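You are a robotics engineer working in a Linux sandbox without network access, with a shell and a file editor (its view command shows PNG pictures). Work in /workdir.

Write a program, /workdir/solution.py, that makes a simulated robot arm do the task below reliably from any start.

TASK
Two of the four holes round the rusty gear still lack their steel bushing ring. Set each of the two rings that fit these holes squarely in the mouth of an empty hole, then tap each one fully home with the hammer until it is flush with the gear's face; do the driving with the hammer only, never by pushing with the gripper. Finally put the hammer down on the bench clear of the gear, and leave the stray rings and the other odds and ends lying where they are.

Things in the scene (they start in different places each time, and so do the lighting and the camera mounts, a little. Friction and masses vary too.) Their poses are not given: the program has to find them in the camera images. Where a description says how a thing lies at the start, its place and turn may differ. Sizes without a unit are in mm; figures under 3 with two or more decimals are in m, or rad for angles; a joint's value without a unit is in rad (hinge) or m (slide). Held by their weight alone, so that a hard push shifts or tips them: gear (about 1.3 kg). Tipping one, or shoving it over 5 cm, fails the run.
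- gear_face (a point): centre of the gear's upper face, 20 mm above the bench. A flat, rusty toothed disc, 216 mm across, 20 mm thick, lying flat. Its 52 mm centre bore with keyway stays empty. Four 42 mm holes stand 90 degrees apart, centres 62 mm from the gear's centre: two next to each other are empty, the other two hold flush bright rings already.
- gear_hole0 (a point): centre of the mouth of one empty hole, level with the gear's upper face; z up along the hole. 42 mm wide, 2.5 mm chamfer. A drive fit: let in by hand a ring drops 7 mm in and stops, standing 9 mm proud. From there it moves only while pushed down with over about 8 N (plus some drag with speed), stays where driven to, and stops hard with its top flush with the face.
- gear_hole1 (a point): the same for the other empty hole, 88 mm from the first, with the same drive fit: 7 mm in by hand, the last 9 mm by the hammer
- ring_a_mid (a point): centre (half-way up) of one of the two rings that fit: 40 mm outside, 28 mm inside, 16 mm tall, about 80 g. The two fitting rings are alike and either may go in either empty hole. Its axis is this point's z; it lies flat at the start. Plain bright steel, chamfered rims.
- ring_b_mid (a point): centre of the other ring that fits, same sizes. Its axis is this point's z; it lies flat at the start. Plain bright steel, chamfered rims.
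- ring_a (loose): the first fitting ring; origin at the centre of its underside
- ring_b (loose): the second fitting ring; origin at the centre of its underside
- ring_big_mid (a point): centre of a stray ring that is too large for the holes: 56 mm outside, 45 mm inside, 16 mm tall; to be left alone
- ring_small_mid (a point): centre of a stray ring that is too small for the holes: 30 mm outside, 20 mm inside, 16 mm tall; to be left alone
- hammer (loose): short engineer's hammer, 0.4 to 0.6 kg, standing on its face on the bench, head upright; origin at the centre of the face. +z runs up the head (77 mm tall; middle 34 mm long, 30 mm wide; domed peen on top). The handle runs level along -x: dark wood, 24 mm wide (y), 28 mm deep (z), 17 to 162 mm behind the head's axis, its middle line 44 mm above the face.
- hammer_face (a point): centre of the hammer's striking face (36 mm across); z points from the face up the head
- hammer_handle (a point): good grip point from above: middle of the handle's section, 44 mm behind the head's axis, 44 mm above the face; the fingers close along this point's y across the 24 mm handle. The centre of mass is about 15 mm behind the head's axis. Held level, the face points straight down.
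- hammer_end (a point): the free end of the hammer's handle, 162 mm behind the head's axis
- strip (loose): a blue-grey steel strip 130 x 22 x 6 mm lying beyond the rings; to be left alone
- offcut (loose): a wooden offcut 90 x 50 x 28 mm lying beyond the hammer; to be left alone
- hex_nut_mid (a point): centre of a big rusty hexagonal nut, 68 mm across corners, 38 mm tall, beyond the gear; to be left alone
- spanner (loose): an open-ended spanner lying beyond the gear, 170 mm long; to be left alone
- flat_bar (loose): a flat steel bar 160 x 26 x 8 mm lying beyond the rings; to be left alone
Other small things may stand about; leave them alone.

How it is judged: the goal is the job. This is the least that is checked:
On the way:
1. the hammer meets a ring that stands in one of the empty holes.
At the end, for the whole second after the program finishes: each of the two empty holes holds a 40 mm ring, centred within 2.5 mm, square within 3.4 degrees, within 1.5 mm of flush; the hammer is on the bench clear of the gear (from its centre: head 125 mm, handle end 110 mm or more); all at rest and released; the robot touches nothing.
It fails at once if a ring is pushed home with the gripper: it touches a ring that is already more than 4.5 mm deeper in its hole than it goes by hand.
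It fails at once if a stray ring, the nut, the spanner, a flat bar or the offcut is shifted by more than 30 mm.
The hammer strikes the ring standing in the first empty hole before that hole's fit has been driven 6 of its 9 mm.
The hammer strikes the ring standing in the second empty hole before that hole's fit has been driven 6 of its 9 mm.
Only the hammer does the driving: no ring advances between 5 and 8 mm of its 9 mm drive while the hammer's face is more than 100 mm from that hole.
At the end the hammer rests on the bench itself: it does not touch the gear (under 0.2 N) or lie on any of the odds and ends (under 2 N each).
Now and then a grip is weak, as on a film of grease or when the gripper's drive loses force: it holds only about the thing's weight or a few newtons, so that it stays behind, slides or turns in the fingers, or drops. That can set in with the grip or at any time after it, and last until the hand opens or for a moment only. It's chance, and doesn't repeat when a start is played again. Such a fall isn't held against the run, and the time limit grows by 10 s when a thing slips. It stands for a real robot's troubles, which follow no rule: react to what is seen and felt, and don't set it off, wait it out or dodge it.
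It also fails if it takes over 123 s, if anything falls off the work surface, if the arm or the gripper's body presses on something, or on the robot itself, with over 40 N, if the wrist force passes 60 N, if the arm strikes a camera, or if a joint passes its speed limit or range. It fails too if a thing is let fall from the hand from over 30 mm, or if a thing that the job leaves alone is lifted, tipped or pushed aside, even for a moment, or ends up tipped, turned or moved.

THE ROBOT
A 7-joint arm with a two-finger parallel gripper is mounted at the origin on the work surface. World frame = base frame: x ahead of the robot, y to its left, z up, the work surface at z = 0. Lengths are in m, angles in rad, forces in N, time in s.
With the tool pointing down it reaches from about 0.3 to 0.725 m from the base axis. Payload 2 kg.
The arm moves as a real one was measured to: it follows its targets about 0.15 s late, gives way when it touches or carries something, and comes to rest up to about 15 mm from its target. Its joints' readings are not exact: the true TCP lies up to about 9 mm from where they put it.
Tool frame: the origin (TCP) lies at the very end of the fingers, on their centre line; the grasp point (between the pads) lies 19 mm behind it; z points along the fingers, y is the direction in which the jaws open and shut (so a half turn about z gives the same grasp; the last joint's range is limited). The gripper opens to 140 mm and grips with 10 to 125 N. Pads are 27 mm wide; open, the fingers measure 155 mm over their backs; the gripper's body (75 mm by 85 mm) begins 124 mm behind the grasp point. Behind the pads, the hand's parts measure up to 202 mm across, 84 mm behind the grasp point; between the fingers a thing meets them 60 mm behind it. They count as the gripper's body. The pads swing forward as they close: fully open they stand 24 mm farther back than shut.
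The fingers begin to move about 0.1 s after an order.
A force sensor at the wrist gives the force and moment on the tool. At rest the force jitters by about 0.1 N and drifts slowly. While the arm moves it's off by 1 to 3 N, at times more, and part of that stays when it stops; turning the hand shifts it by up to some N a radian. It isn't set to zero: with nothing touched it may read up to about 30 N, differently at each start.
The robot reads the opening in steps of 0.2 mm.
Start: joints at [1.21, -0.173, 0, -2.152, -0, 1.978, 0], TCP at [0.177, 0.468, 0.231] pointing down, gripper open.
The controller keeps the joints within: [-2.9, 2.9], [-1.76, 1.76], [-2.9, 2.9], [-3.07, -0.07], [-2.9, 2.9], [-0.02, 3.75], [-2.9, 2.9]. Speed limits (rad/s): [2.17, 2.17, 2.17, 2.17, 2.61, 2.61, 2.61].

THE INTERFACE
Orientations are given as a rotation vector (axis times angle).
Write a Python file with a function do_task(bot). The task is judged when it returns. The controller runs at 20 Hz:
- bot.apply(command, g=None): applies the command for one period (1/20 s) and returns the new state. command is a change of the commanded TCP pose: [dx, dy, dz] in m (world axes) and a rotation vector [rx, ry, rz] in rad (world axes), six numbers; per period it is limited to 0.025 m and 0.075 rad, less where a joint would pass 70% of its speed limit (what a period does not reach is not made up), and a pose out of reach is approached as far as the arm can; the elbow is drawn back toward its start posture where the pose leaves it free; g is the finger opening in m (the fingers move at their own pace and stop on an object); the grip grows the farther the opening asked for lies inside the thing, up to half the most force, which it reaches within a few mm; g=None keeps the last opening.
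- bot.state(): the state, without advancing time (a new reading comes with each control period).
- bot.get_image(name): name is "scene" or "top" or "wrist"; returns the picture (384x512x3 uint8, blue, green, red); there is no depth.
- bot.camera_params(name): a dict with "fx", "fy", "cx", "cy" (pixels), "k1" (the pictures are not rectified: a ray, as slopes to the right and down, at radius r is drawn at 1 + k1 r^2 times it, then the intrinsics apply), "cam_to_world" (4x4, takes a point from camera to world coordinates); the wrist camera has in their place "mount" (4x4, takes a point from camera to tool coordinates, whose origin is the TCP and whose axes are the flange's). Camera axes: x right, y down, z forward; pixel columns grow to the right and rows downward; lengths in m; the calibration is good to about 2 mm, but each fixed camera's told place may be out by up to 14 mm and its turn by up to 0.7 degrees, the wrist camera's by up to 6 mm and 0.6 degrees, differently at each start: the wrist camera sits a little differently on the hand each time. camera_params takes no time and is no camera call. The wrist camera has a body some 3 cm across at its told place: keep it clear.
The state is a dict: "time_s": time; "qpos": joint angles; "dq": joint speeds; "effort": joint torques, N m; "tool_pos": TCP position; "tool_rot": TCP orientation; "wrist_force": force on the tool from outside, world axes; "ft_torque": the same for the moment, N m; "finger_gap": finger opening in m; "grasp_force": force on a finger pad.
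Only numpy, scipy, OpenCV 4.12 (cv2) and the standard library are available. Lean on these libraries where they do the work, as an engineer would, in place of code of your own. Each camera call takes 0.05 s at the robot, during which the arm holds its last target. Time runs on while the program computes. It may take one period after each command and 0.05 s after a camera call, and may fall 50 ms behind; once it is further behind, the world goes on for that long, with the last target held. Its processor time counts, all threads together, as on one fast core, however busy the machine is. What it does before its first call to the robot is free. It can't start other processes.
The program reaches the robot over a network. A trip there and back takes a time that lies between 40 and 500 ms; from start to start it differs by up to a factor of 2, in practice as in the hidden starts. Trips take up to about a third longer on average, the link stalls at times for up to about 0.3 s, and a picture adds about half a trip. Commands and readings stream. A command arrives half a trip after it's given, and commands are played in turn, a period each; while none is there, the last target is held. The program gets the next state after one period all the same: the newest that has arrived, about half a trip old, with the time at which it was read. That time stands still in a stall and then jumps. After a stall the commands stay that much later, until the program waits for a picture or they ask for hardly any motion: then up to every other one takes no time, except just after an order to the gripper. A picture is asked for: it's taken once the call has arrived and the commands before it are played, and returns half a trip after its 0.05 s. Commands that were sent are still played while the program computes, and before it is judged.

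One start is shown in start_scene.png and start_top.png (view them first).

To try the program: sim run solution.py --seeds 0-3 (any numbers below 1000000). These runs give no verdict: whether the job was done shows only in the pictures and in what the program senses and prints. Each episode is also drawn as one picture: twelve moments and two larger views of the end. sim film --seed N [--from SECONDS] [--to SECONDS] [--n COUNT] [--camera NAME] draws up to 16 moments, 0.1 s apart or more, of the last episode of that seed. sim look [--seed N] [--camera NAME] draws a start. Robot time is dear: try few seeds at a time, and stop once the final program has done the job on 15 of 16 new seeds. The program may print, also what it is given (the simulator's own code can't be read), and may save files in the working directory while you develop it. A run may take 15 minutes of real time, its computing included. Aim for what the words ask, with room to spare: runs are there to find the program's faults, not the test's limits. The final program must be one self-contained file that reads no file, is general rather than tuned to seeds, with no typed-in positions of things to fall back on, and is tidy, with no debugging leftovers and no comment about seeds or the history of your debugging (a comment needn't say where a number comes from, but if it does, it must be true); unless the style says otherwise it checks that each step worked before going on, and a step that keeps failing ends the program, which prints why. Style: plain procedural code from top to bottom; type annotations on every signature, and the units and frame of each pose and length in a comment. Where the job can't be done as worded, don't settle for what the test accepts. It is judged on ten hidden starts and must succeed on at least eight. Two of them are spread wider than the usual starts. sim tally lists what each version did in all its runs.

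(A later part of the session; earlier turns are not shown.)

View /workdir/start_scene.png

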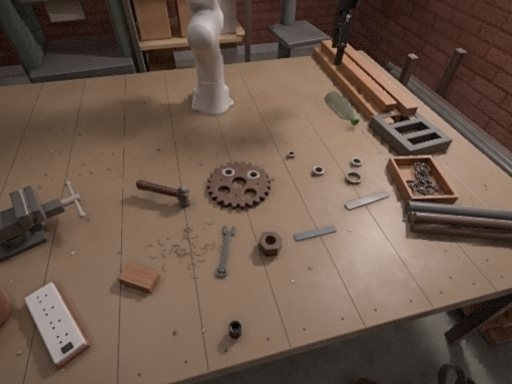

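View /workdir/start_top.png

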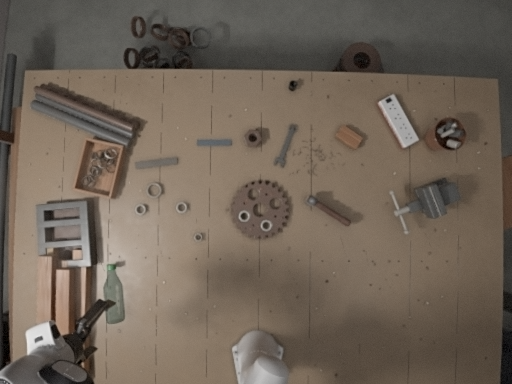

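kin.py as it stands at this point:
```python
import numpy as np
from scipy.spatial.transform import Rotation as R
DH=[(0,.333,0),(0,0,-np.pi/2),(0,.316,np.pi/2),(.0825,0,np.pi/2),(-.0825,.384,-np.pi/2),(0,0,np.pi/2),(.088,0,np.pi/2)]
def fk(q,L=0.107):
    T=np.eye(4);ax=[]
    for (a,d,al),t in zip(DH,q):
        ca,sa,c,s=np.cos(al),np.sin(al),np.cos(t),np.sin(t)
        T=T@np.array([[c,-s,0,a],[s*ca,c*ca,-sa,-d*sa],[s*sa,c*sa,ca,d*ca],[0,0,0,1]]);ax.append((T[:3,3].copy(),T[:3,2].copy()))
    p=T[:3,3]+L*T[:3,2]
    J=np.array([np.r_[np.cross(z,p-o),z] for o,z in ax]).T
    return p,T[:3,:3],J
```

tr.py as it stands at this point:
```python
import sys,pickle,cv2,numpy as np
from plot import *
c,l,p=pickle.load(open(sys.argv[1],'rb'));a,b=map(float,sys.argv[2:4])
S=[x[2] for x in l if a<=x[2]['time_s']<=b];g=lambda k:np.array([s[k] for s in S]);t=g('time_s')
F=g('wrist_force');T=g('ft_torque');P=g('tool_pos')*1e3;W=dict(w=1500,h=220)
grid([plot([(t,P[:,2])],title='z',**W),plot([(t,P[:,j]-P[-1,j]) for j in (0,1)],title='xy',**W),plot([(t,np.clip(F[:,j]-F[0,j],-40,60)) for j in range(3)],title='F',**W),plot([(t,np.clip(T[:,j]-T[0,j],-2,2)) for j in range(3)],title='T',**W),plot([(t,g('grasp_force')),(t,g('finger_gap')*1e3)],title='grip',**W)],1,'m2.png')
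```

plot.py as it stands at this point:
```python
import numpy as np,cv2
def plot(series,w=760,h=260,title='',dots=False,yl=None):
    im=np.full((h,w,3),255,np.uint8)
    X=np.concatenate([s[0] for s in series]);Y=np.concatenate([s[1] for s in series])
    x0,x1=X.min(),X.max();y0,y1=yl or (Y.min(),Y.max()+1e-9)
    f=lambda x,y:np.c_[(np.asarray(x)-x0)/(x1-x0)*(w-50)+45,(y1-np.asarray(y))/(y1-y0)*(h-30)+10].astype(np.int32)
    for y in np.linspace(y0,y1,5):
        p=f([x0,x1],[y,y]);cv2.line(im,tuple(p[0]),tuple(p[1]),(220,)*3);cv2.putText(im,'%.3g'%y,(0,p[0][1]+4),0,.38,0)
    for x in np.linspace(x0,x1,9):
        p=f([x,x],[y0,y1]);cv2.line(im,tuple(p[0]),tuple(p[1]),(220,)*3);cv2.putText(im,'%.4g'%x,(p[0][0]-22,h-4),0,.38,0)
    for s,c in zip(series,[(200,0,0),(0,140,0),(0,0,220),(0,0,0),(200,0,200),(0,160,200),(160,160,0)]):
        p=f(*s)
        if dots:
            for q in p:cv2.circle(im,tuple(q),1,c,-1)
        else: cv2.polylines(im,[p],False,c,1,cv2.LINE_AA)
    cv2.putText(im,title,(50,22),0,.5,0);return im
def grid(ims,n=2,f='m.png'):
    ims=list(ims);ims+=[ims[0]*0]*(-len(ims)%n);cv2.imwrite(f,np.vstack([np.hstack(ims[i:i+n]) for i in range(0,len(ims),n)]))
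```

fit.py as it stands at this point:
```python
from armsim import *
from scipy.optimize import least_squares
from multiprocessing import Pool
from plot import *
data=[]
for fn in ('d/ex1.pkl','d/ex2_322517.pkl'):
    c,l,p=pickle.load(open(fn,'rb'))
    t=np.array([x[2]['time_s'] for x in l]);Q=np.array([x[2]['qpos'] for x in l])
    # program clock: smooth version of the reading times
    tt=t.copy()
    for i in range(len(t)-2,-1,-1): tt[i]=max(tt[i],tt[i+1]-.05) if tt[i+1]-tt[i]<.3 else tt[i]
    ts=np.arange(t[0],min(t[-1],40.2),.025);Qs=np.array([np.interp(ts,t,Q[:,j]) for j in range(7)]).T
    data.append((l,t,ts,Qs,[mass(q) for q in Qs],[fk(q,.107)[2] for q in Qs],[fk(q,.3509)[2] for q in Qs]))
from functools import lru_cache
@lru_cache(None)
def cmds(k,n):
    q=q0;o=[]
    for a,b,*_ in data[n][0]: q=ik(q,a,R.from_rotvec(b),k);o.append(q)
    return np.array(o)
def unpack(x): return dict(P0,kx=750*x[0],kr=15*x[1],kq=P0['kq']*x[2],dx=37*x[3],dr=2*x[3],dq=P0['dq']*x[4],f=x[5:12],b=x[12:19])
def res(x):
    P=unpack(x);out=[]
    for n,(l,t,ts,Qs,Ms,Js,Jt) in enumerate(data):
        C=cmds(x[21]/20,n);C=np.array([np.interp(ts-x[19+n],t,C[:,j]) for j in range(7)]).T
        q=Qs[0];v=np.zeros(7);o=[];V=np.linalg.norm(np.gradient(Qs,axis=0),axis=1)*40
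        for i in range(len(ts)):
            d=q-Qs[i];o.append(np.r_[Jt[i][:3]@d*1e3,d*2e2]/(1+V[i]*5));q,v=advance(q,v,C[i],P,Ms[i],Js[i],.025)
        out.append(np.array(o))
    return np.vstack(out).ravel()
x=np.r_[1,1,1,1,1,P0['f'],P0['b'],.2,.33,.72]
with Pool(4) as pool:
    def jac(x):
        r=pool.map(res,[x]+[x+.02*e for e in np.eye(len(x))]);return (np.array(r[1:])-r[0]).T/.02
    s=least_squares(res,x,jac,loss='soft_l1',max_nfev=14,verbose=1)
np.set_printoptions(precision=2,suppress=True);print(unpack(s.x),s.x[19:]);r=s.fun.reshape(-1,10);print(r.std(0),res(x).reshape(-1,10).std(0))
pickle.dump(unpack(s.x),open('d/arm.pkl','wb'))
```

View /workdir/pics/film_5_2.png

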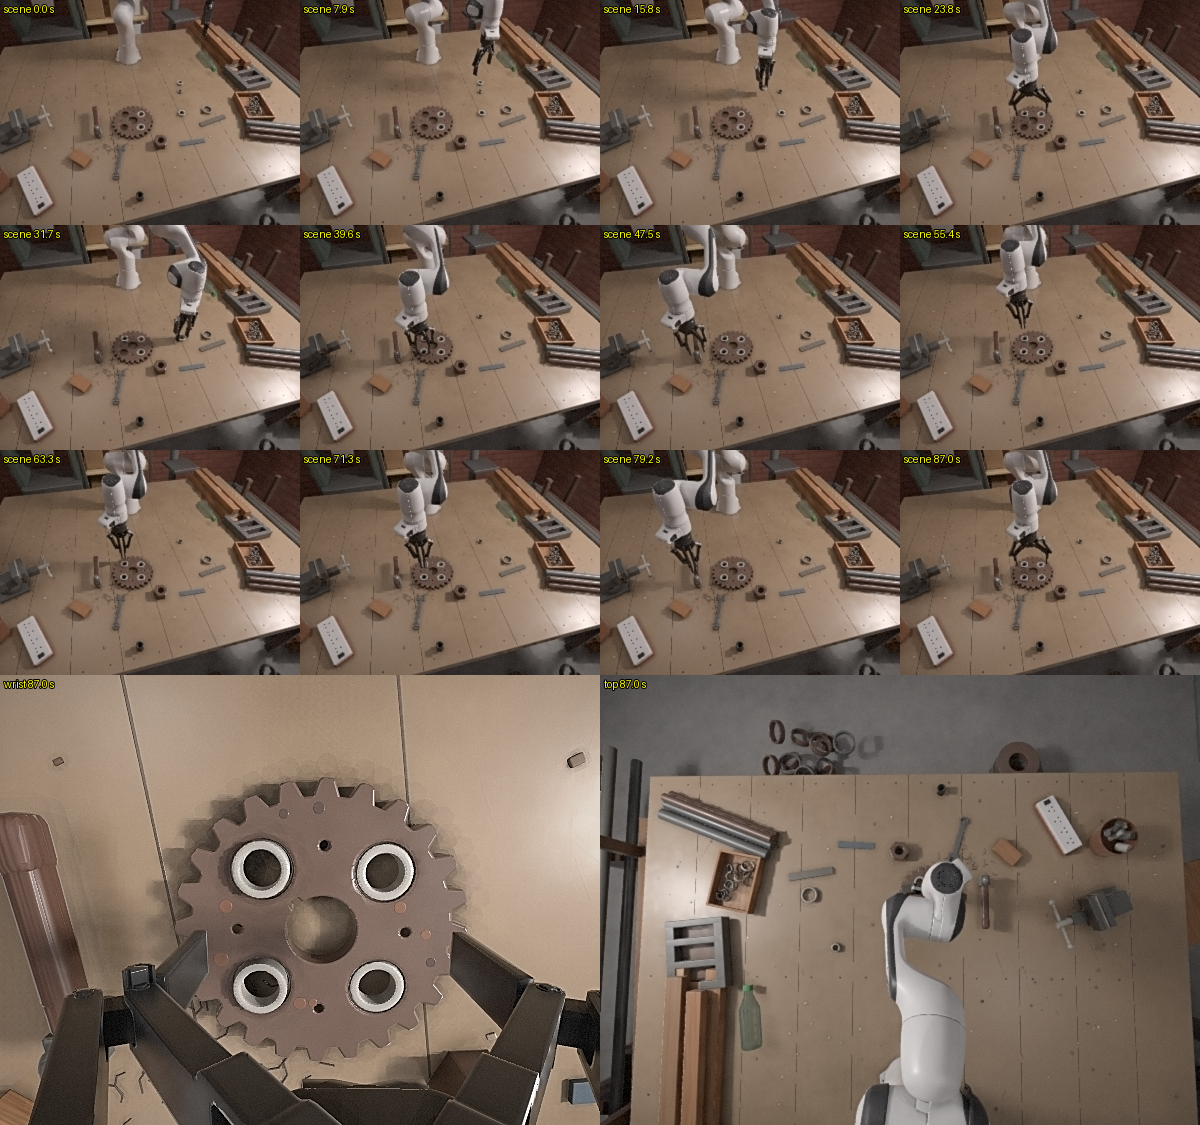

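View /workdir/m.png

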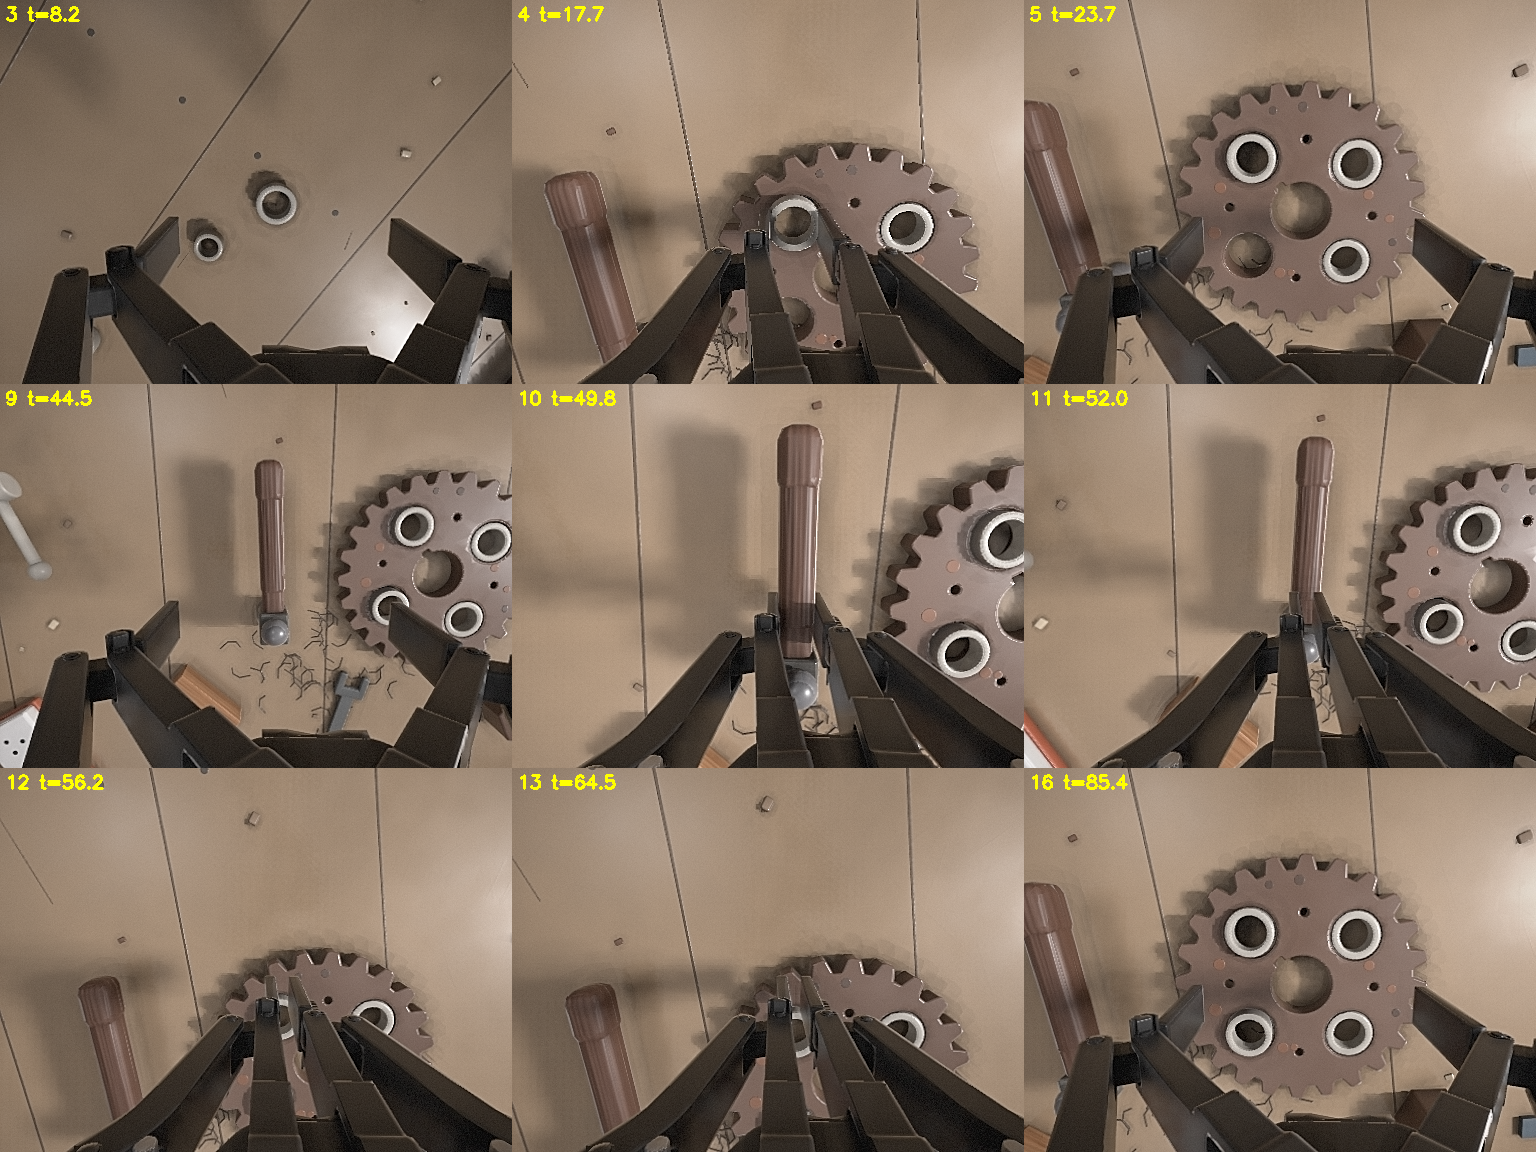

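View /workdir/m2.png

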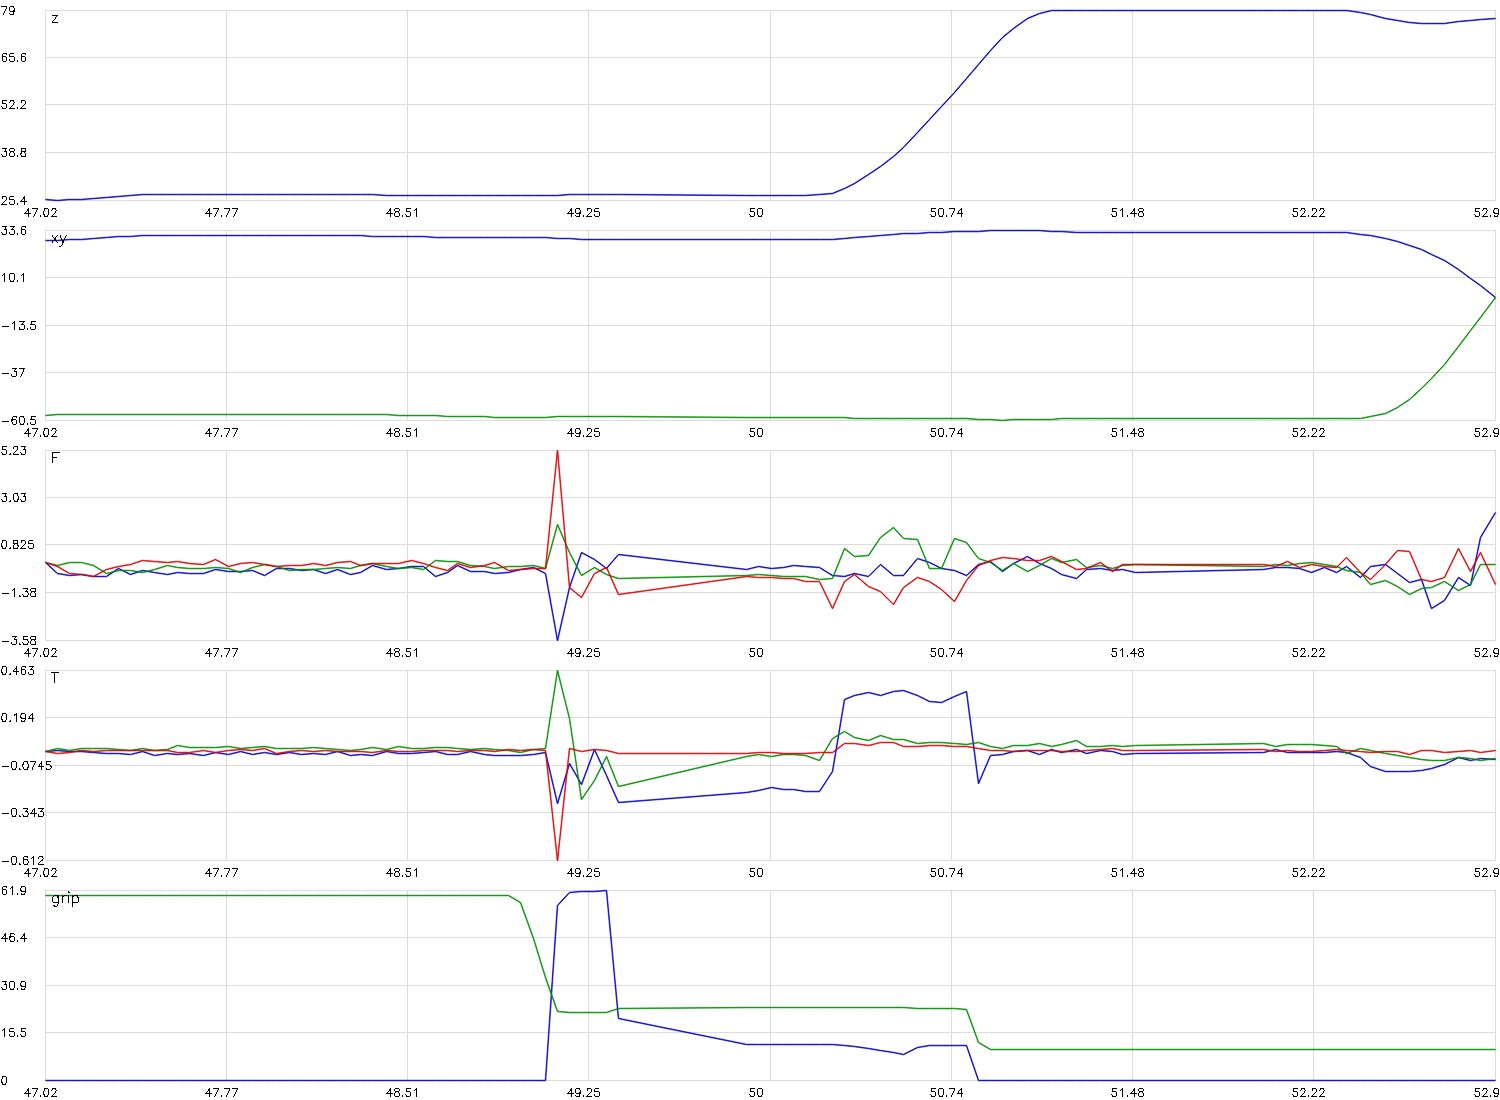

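```bash
cd /workdir; python - <<'E'
import pickle,numpy as np
from scipy.spatial.transform import Rotation as R
c,l,p=pickle.load(open('d/r_97959.pkl','rb'))
from kin import *
P=p[0][2]['tool_pos'].copy();r=R.from_rotvec(p[0][2]['tool_rot']);o=[]
for cm,g,s in l:
    P=P+cm[:3];r=R.from_rotvec(cm[3:])*r;o.append((P,r.as_rotvec(),s))
pickle.dump((c,o,p),open('d/conv.pkl','wb'))
E
python tr.py d/r_97959.pkl 8.5 22; sed -e "s#'d/ex1.pkl','d/ex2_322517.pkl'#'d/conv.pkl','d/ex2_322517.pkl'#; s#d/arm.pkl#d/arm2.pkl#" -e 's#/(1+V\[i\]\*5)#/(1+V[i]*5)*(fk(Qs[max(0,i-10)],.3509)[0][2]>.02 and i>0 and Zs[n][i]>.02)#' -e 's#fk(Qs\[max(0,i-10)\],.3509)\[0\]\[2\]#Zs[n][max(0,i-20)]#' -e 's#^from functools#Zs=[[fk(q,.3509)[0][2] for q in d[3]] for d in data]\nfrom functools#' fit.py > fit2.py;  OMP_NUM_THREADS=1 OPENBLAS_NUM_THREADS=1 python fit2.py
```

View /workdir/m2.png

```text
The maximum number of function evaluations is exceeded.
Function evaluations 14, initial cost 1.3292e+04, final cost 2.5090e+03, first-order optimality 2.58e+01.
{'kx': np.float64(805.6453112379834), 'kr': np.float64(14.978592924095391), 'kq': array([41.09, 30.82, 51.37, 25.68, 35.96, 25.68, 10.27]), 'dx': np.float64(36.032572008204404), 'dr': np.float64(1.947706595038076), 'dq': array([4.55, 6.82, 5.68, 5.68, 3.41, 2.27, 1.14]), 'f': array([0.98, 1.72, 0.73, 0.78, 0.94, 0.88, 0.37]), 'b': array([-0.35, -1.32, -0.28,  0.49,  0.05,  0.19, -0.05])} [0.36 0.35 0.83]
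[0.48 0.63 0.52 0.59 0.31 0.62 0.36 0.38 0.24 0.39] [1.79 3.62 1.5  1.55 0.89 1.13 1.02 0.85 0.71 0.82]
```

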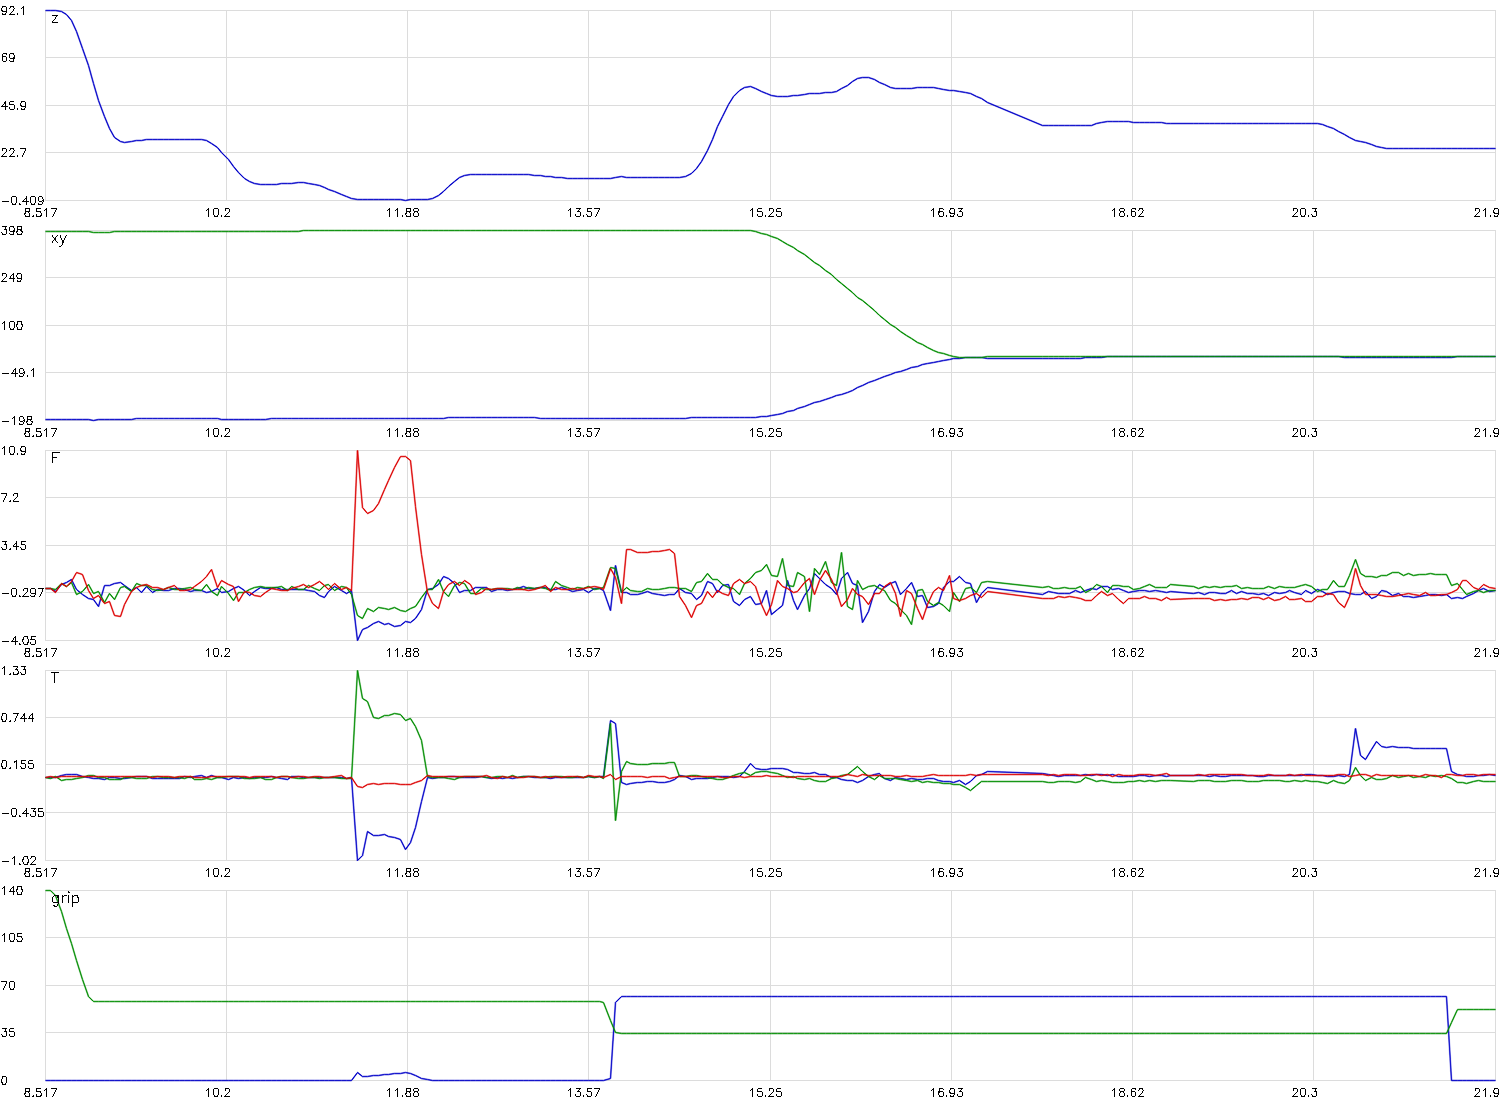

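```bash
cd /workdir; cat > t4.py <<'E'
exec(open('all.py').read())
import pickle,time
np.set_printoptions(precision=2,suppress=True,linewidth=150)
c,l,p=pickle.load(open('d/r_97959.pkl','rb'));cam=c['wrist']
for tt in (10,11.2,11.8,12.5,13.7,14.2,26.5,28,29,30,31,32):
    s=min(l,key=lambda x:abs(x[2]['time_s']-tt))[2];print(tt,s['tool_pos']*1e3,s['finger_gap'],tool_frame(s)[:2,2]*1e3)
m=calibrate_mount(cam,(channels_of(p[0][1])+channels_of(p[2][1]))/2)
o=[]
for i in (2,5,8,16):
    v=View(channels_of(p[i][1]),cam,tool_frame(p[i][2])@m);g=fit_gear(v,np.array([.610,-.0835,.022,3.75]))
    for h in range(4):
        mouth=hole_centre(g,h);e=circle_edges(np.zeros(3),.0196,IS_BRIGHT+IS_STEEL/2,48)
        f=max([refine(lambda q,w:match(v,e,q,np.eye(3),w),mouth+[0,0,z],(.001,.001,.004),(.0015,.0008,.0008)) for z in(0,.009)],key=lambda f:f[1])
        print(i,h,(f[0]-mouth)*1e3,round(f[1],2),np.array([match(v,e,mouth+[0,0,z],np.eye(3),.001) for z in np.arange(-3,13,1.5)/1e3]))
        u=project(v,mouth).astype(int);o.append(cv2.resize(p[i][1][u[1]-36:u[1]+36,u[0]-36:u[0]+36],None,fx=5,fy=5,interpolation=cv2.INTER_CUBIC))
from plot import grid;grid(o[4:],4)
E
python t4.py
```

View /workdir/m.png

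```text
10 [364.86 275.51  28.51] 0.058102 [-1.76  0.58]
11.2 [364.43 275.91   3.64] 0.058102 [-2.72  0.51]
11.8 [364.59 276.17  -0.41] 0.058102 [-1.86 -1.51]
12.5 [367.57 278.12  11.93] 0.058102 [3.73 0.53]
13.7 [366.35 277.13  10.16] 0.057057000000000004 [ 0.16 -2.67]
14.2 [367.03 277.95  10.67] 0.034485 [ 1.99 -0.94]
26.5 [612.86 197.14  91.68] 0.14003000000000002 [1.83 8.95]
28 [613.98 192.03  27.98] 0.058102 [-2.27  0.22]
29 [614.49 192.19   7.72] 0.058102 [-0.16  0.9 ]
30 [614.14 192.25   0.46] 0.058102 [-1.65 -2.65]
31 [617.44 193.19  12.21] 0.058102 [ 2.79 -0.26]
32 [616.8  193.31  11.08] 0.053922000000000005 [0.68 0.43]
2 0 [ 1.38 -5.14  0.26] 0.08 [-0.15 -0.14 -0.13 -0.14 -0.16 -0.19 -0.22 -0.23 -0.23 -0.21 -0.19]
2 1 [ 3.85 -9.05 15.16] 0.04 [-0.16 -0.11 -0.15 -0.25 -0.31 -0.3  -0.23 -0.12 -0.04 -0.01 -0.02]
2 2 [-5.11 -1.33 10.68] 0.95 [ 0.55  0.77  0.87  0.77  0.57  0.19  0.04  0.06  0.02 -0.06 -0.09]
2 3 [-1.01 -1.45  8.59] 0.96 [0.69 0.85 0.93 0.94 0.93 0.89 0.73 0.42 0.2  0.07 0.09]
5 0 [-0.59  0.81 14.32] 0.97 [0.57 0.61 0.65 0.72 0.8  0.88 0.94 0.96 0.96 0.96 0.95]
5 1 [-5.84 -5.06 31.44] 0.07 [-0.22 -0.11 -0.12 -0.25 -0.33 -0.31 -0.22 -0.11 -0.04 -0.02 -0.02]
5 2 [-5.7  -1.7  11.34] 0.92 [ 0.52  0.71  0.83  0.74  0.57  0.2   0.06  0.08  0.03 -0.05 -0.09]
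5 3 [-1.2  -1.69  8.43] 0.95 [0.66 0.83 0.92 0.93 0.9  0.82 0.58 0.27 0.11 0.1  0.1 ]
8 0 [-0.71  0.86 14.15] 0.97 [0.58 0.62 0.68 0.75 0.82 0.89 0.94 0.96 0.96 0.95 0.93]
8 1 [-0.83  1.02 12.5 ] 0.84 [0.21 0.23 0.22 0.23 0.28 0.34 0.47 0.66 0.81 0.83 0.74]
8 2 [-5.72 -1.68 11.47] 0.93 [ 0.54  0.71  0.83  0.74  0.59  0.21  0.06  0.05  0.   -0.07 -0.1 ]
8 3 [-1.14 -1.52  8.13] 0.95 [0.67 0.83 0.92 0.93 0.91 0.84 0.61 0.3  0.15 0.12 0.12]
16 0 [-1.75  1.47 15.14] 0.97 [0.59 0.66 0.74 0.81 0.85 0.87 0.86 0.84 0.8  0.7  0.52]
16 1 [-2.56  0.76 12.12] 0.85 [0.13 0.21 0.31 0.4  0.52 0.7  0.83 0.84 0.73 0.45 0.23]
16 2 [-5.56 -1.64 10.67] 0.93 [ 0.53  0.71  0.84  0.74  0.52  0.15  0.05  0.04 -0.03 -0.1  -0.13]
16 3 [-1.07 -1.61  7.8 ] 0.95 [0.69 0.84 0.93 0.93 0.9  0.81 0.53 0.25 0.11 0.09 0.12]
```

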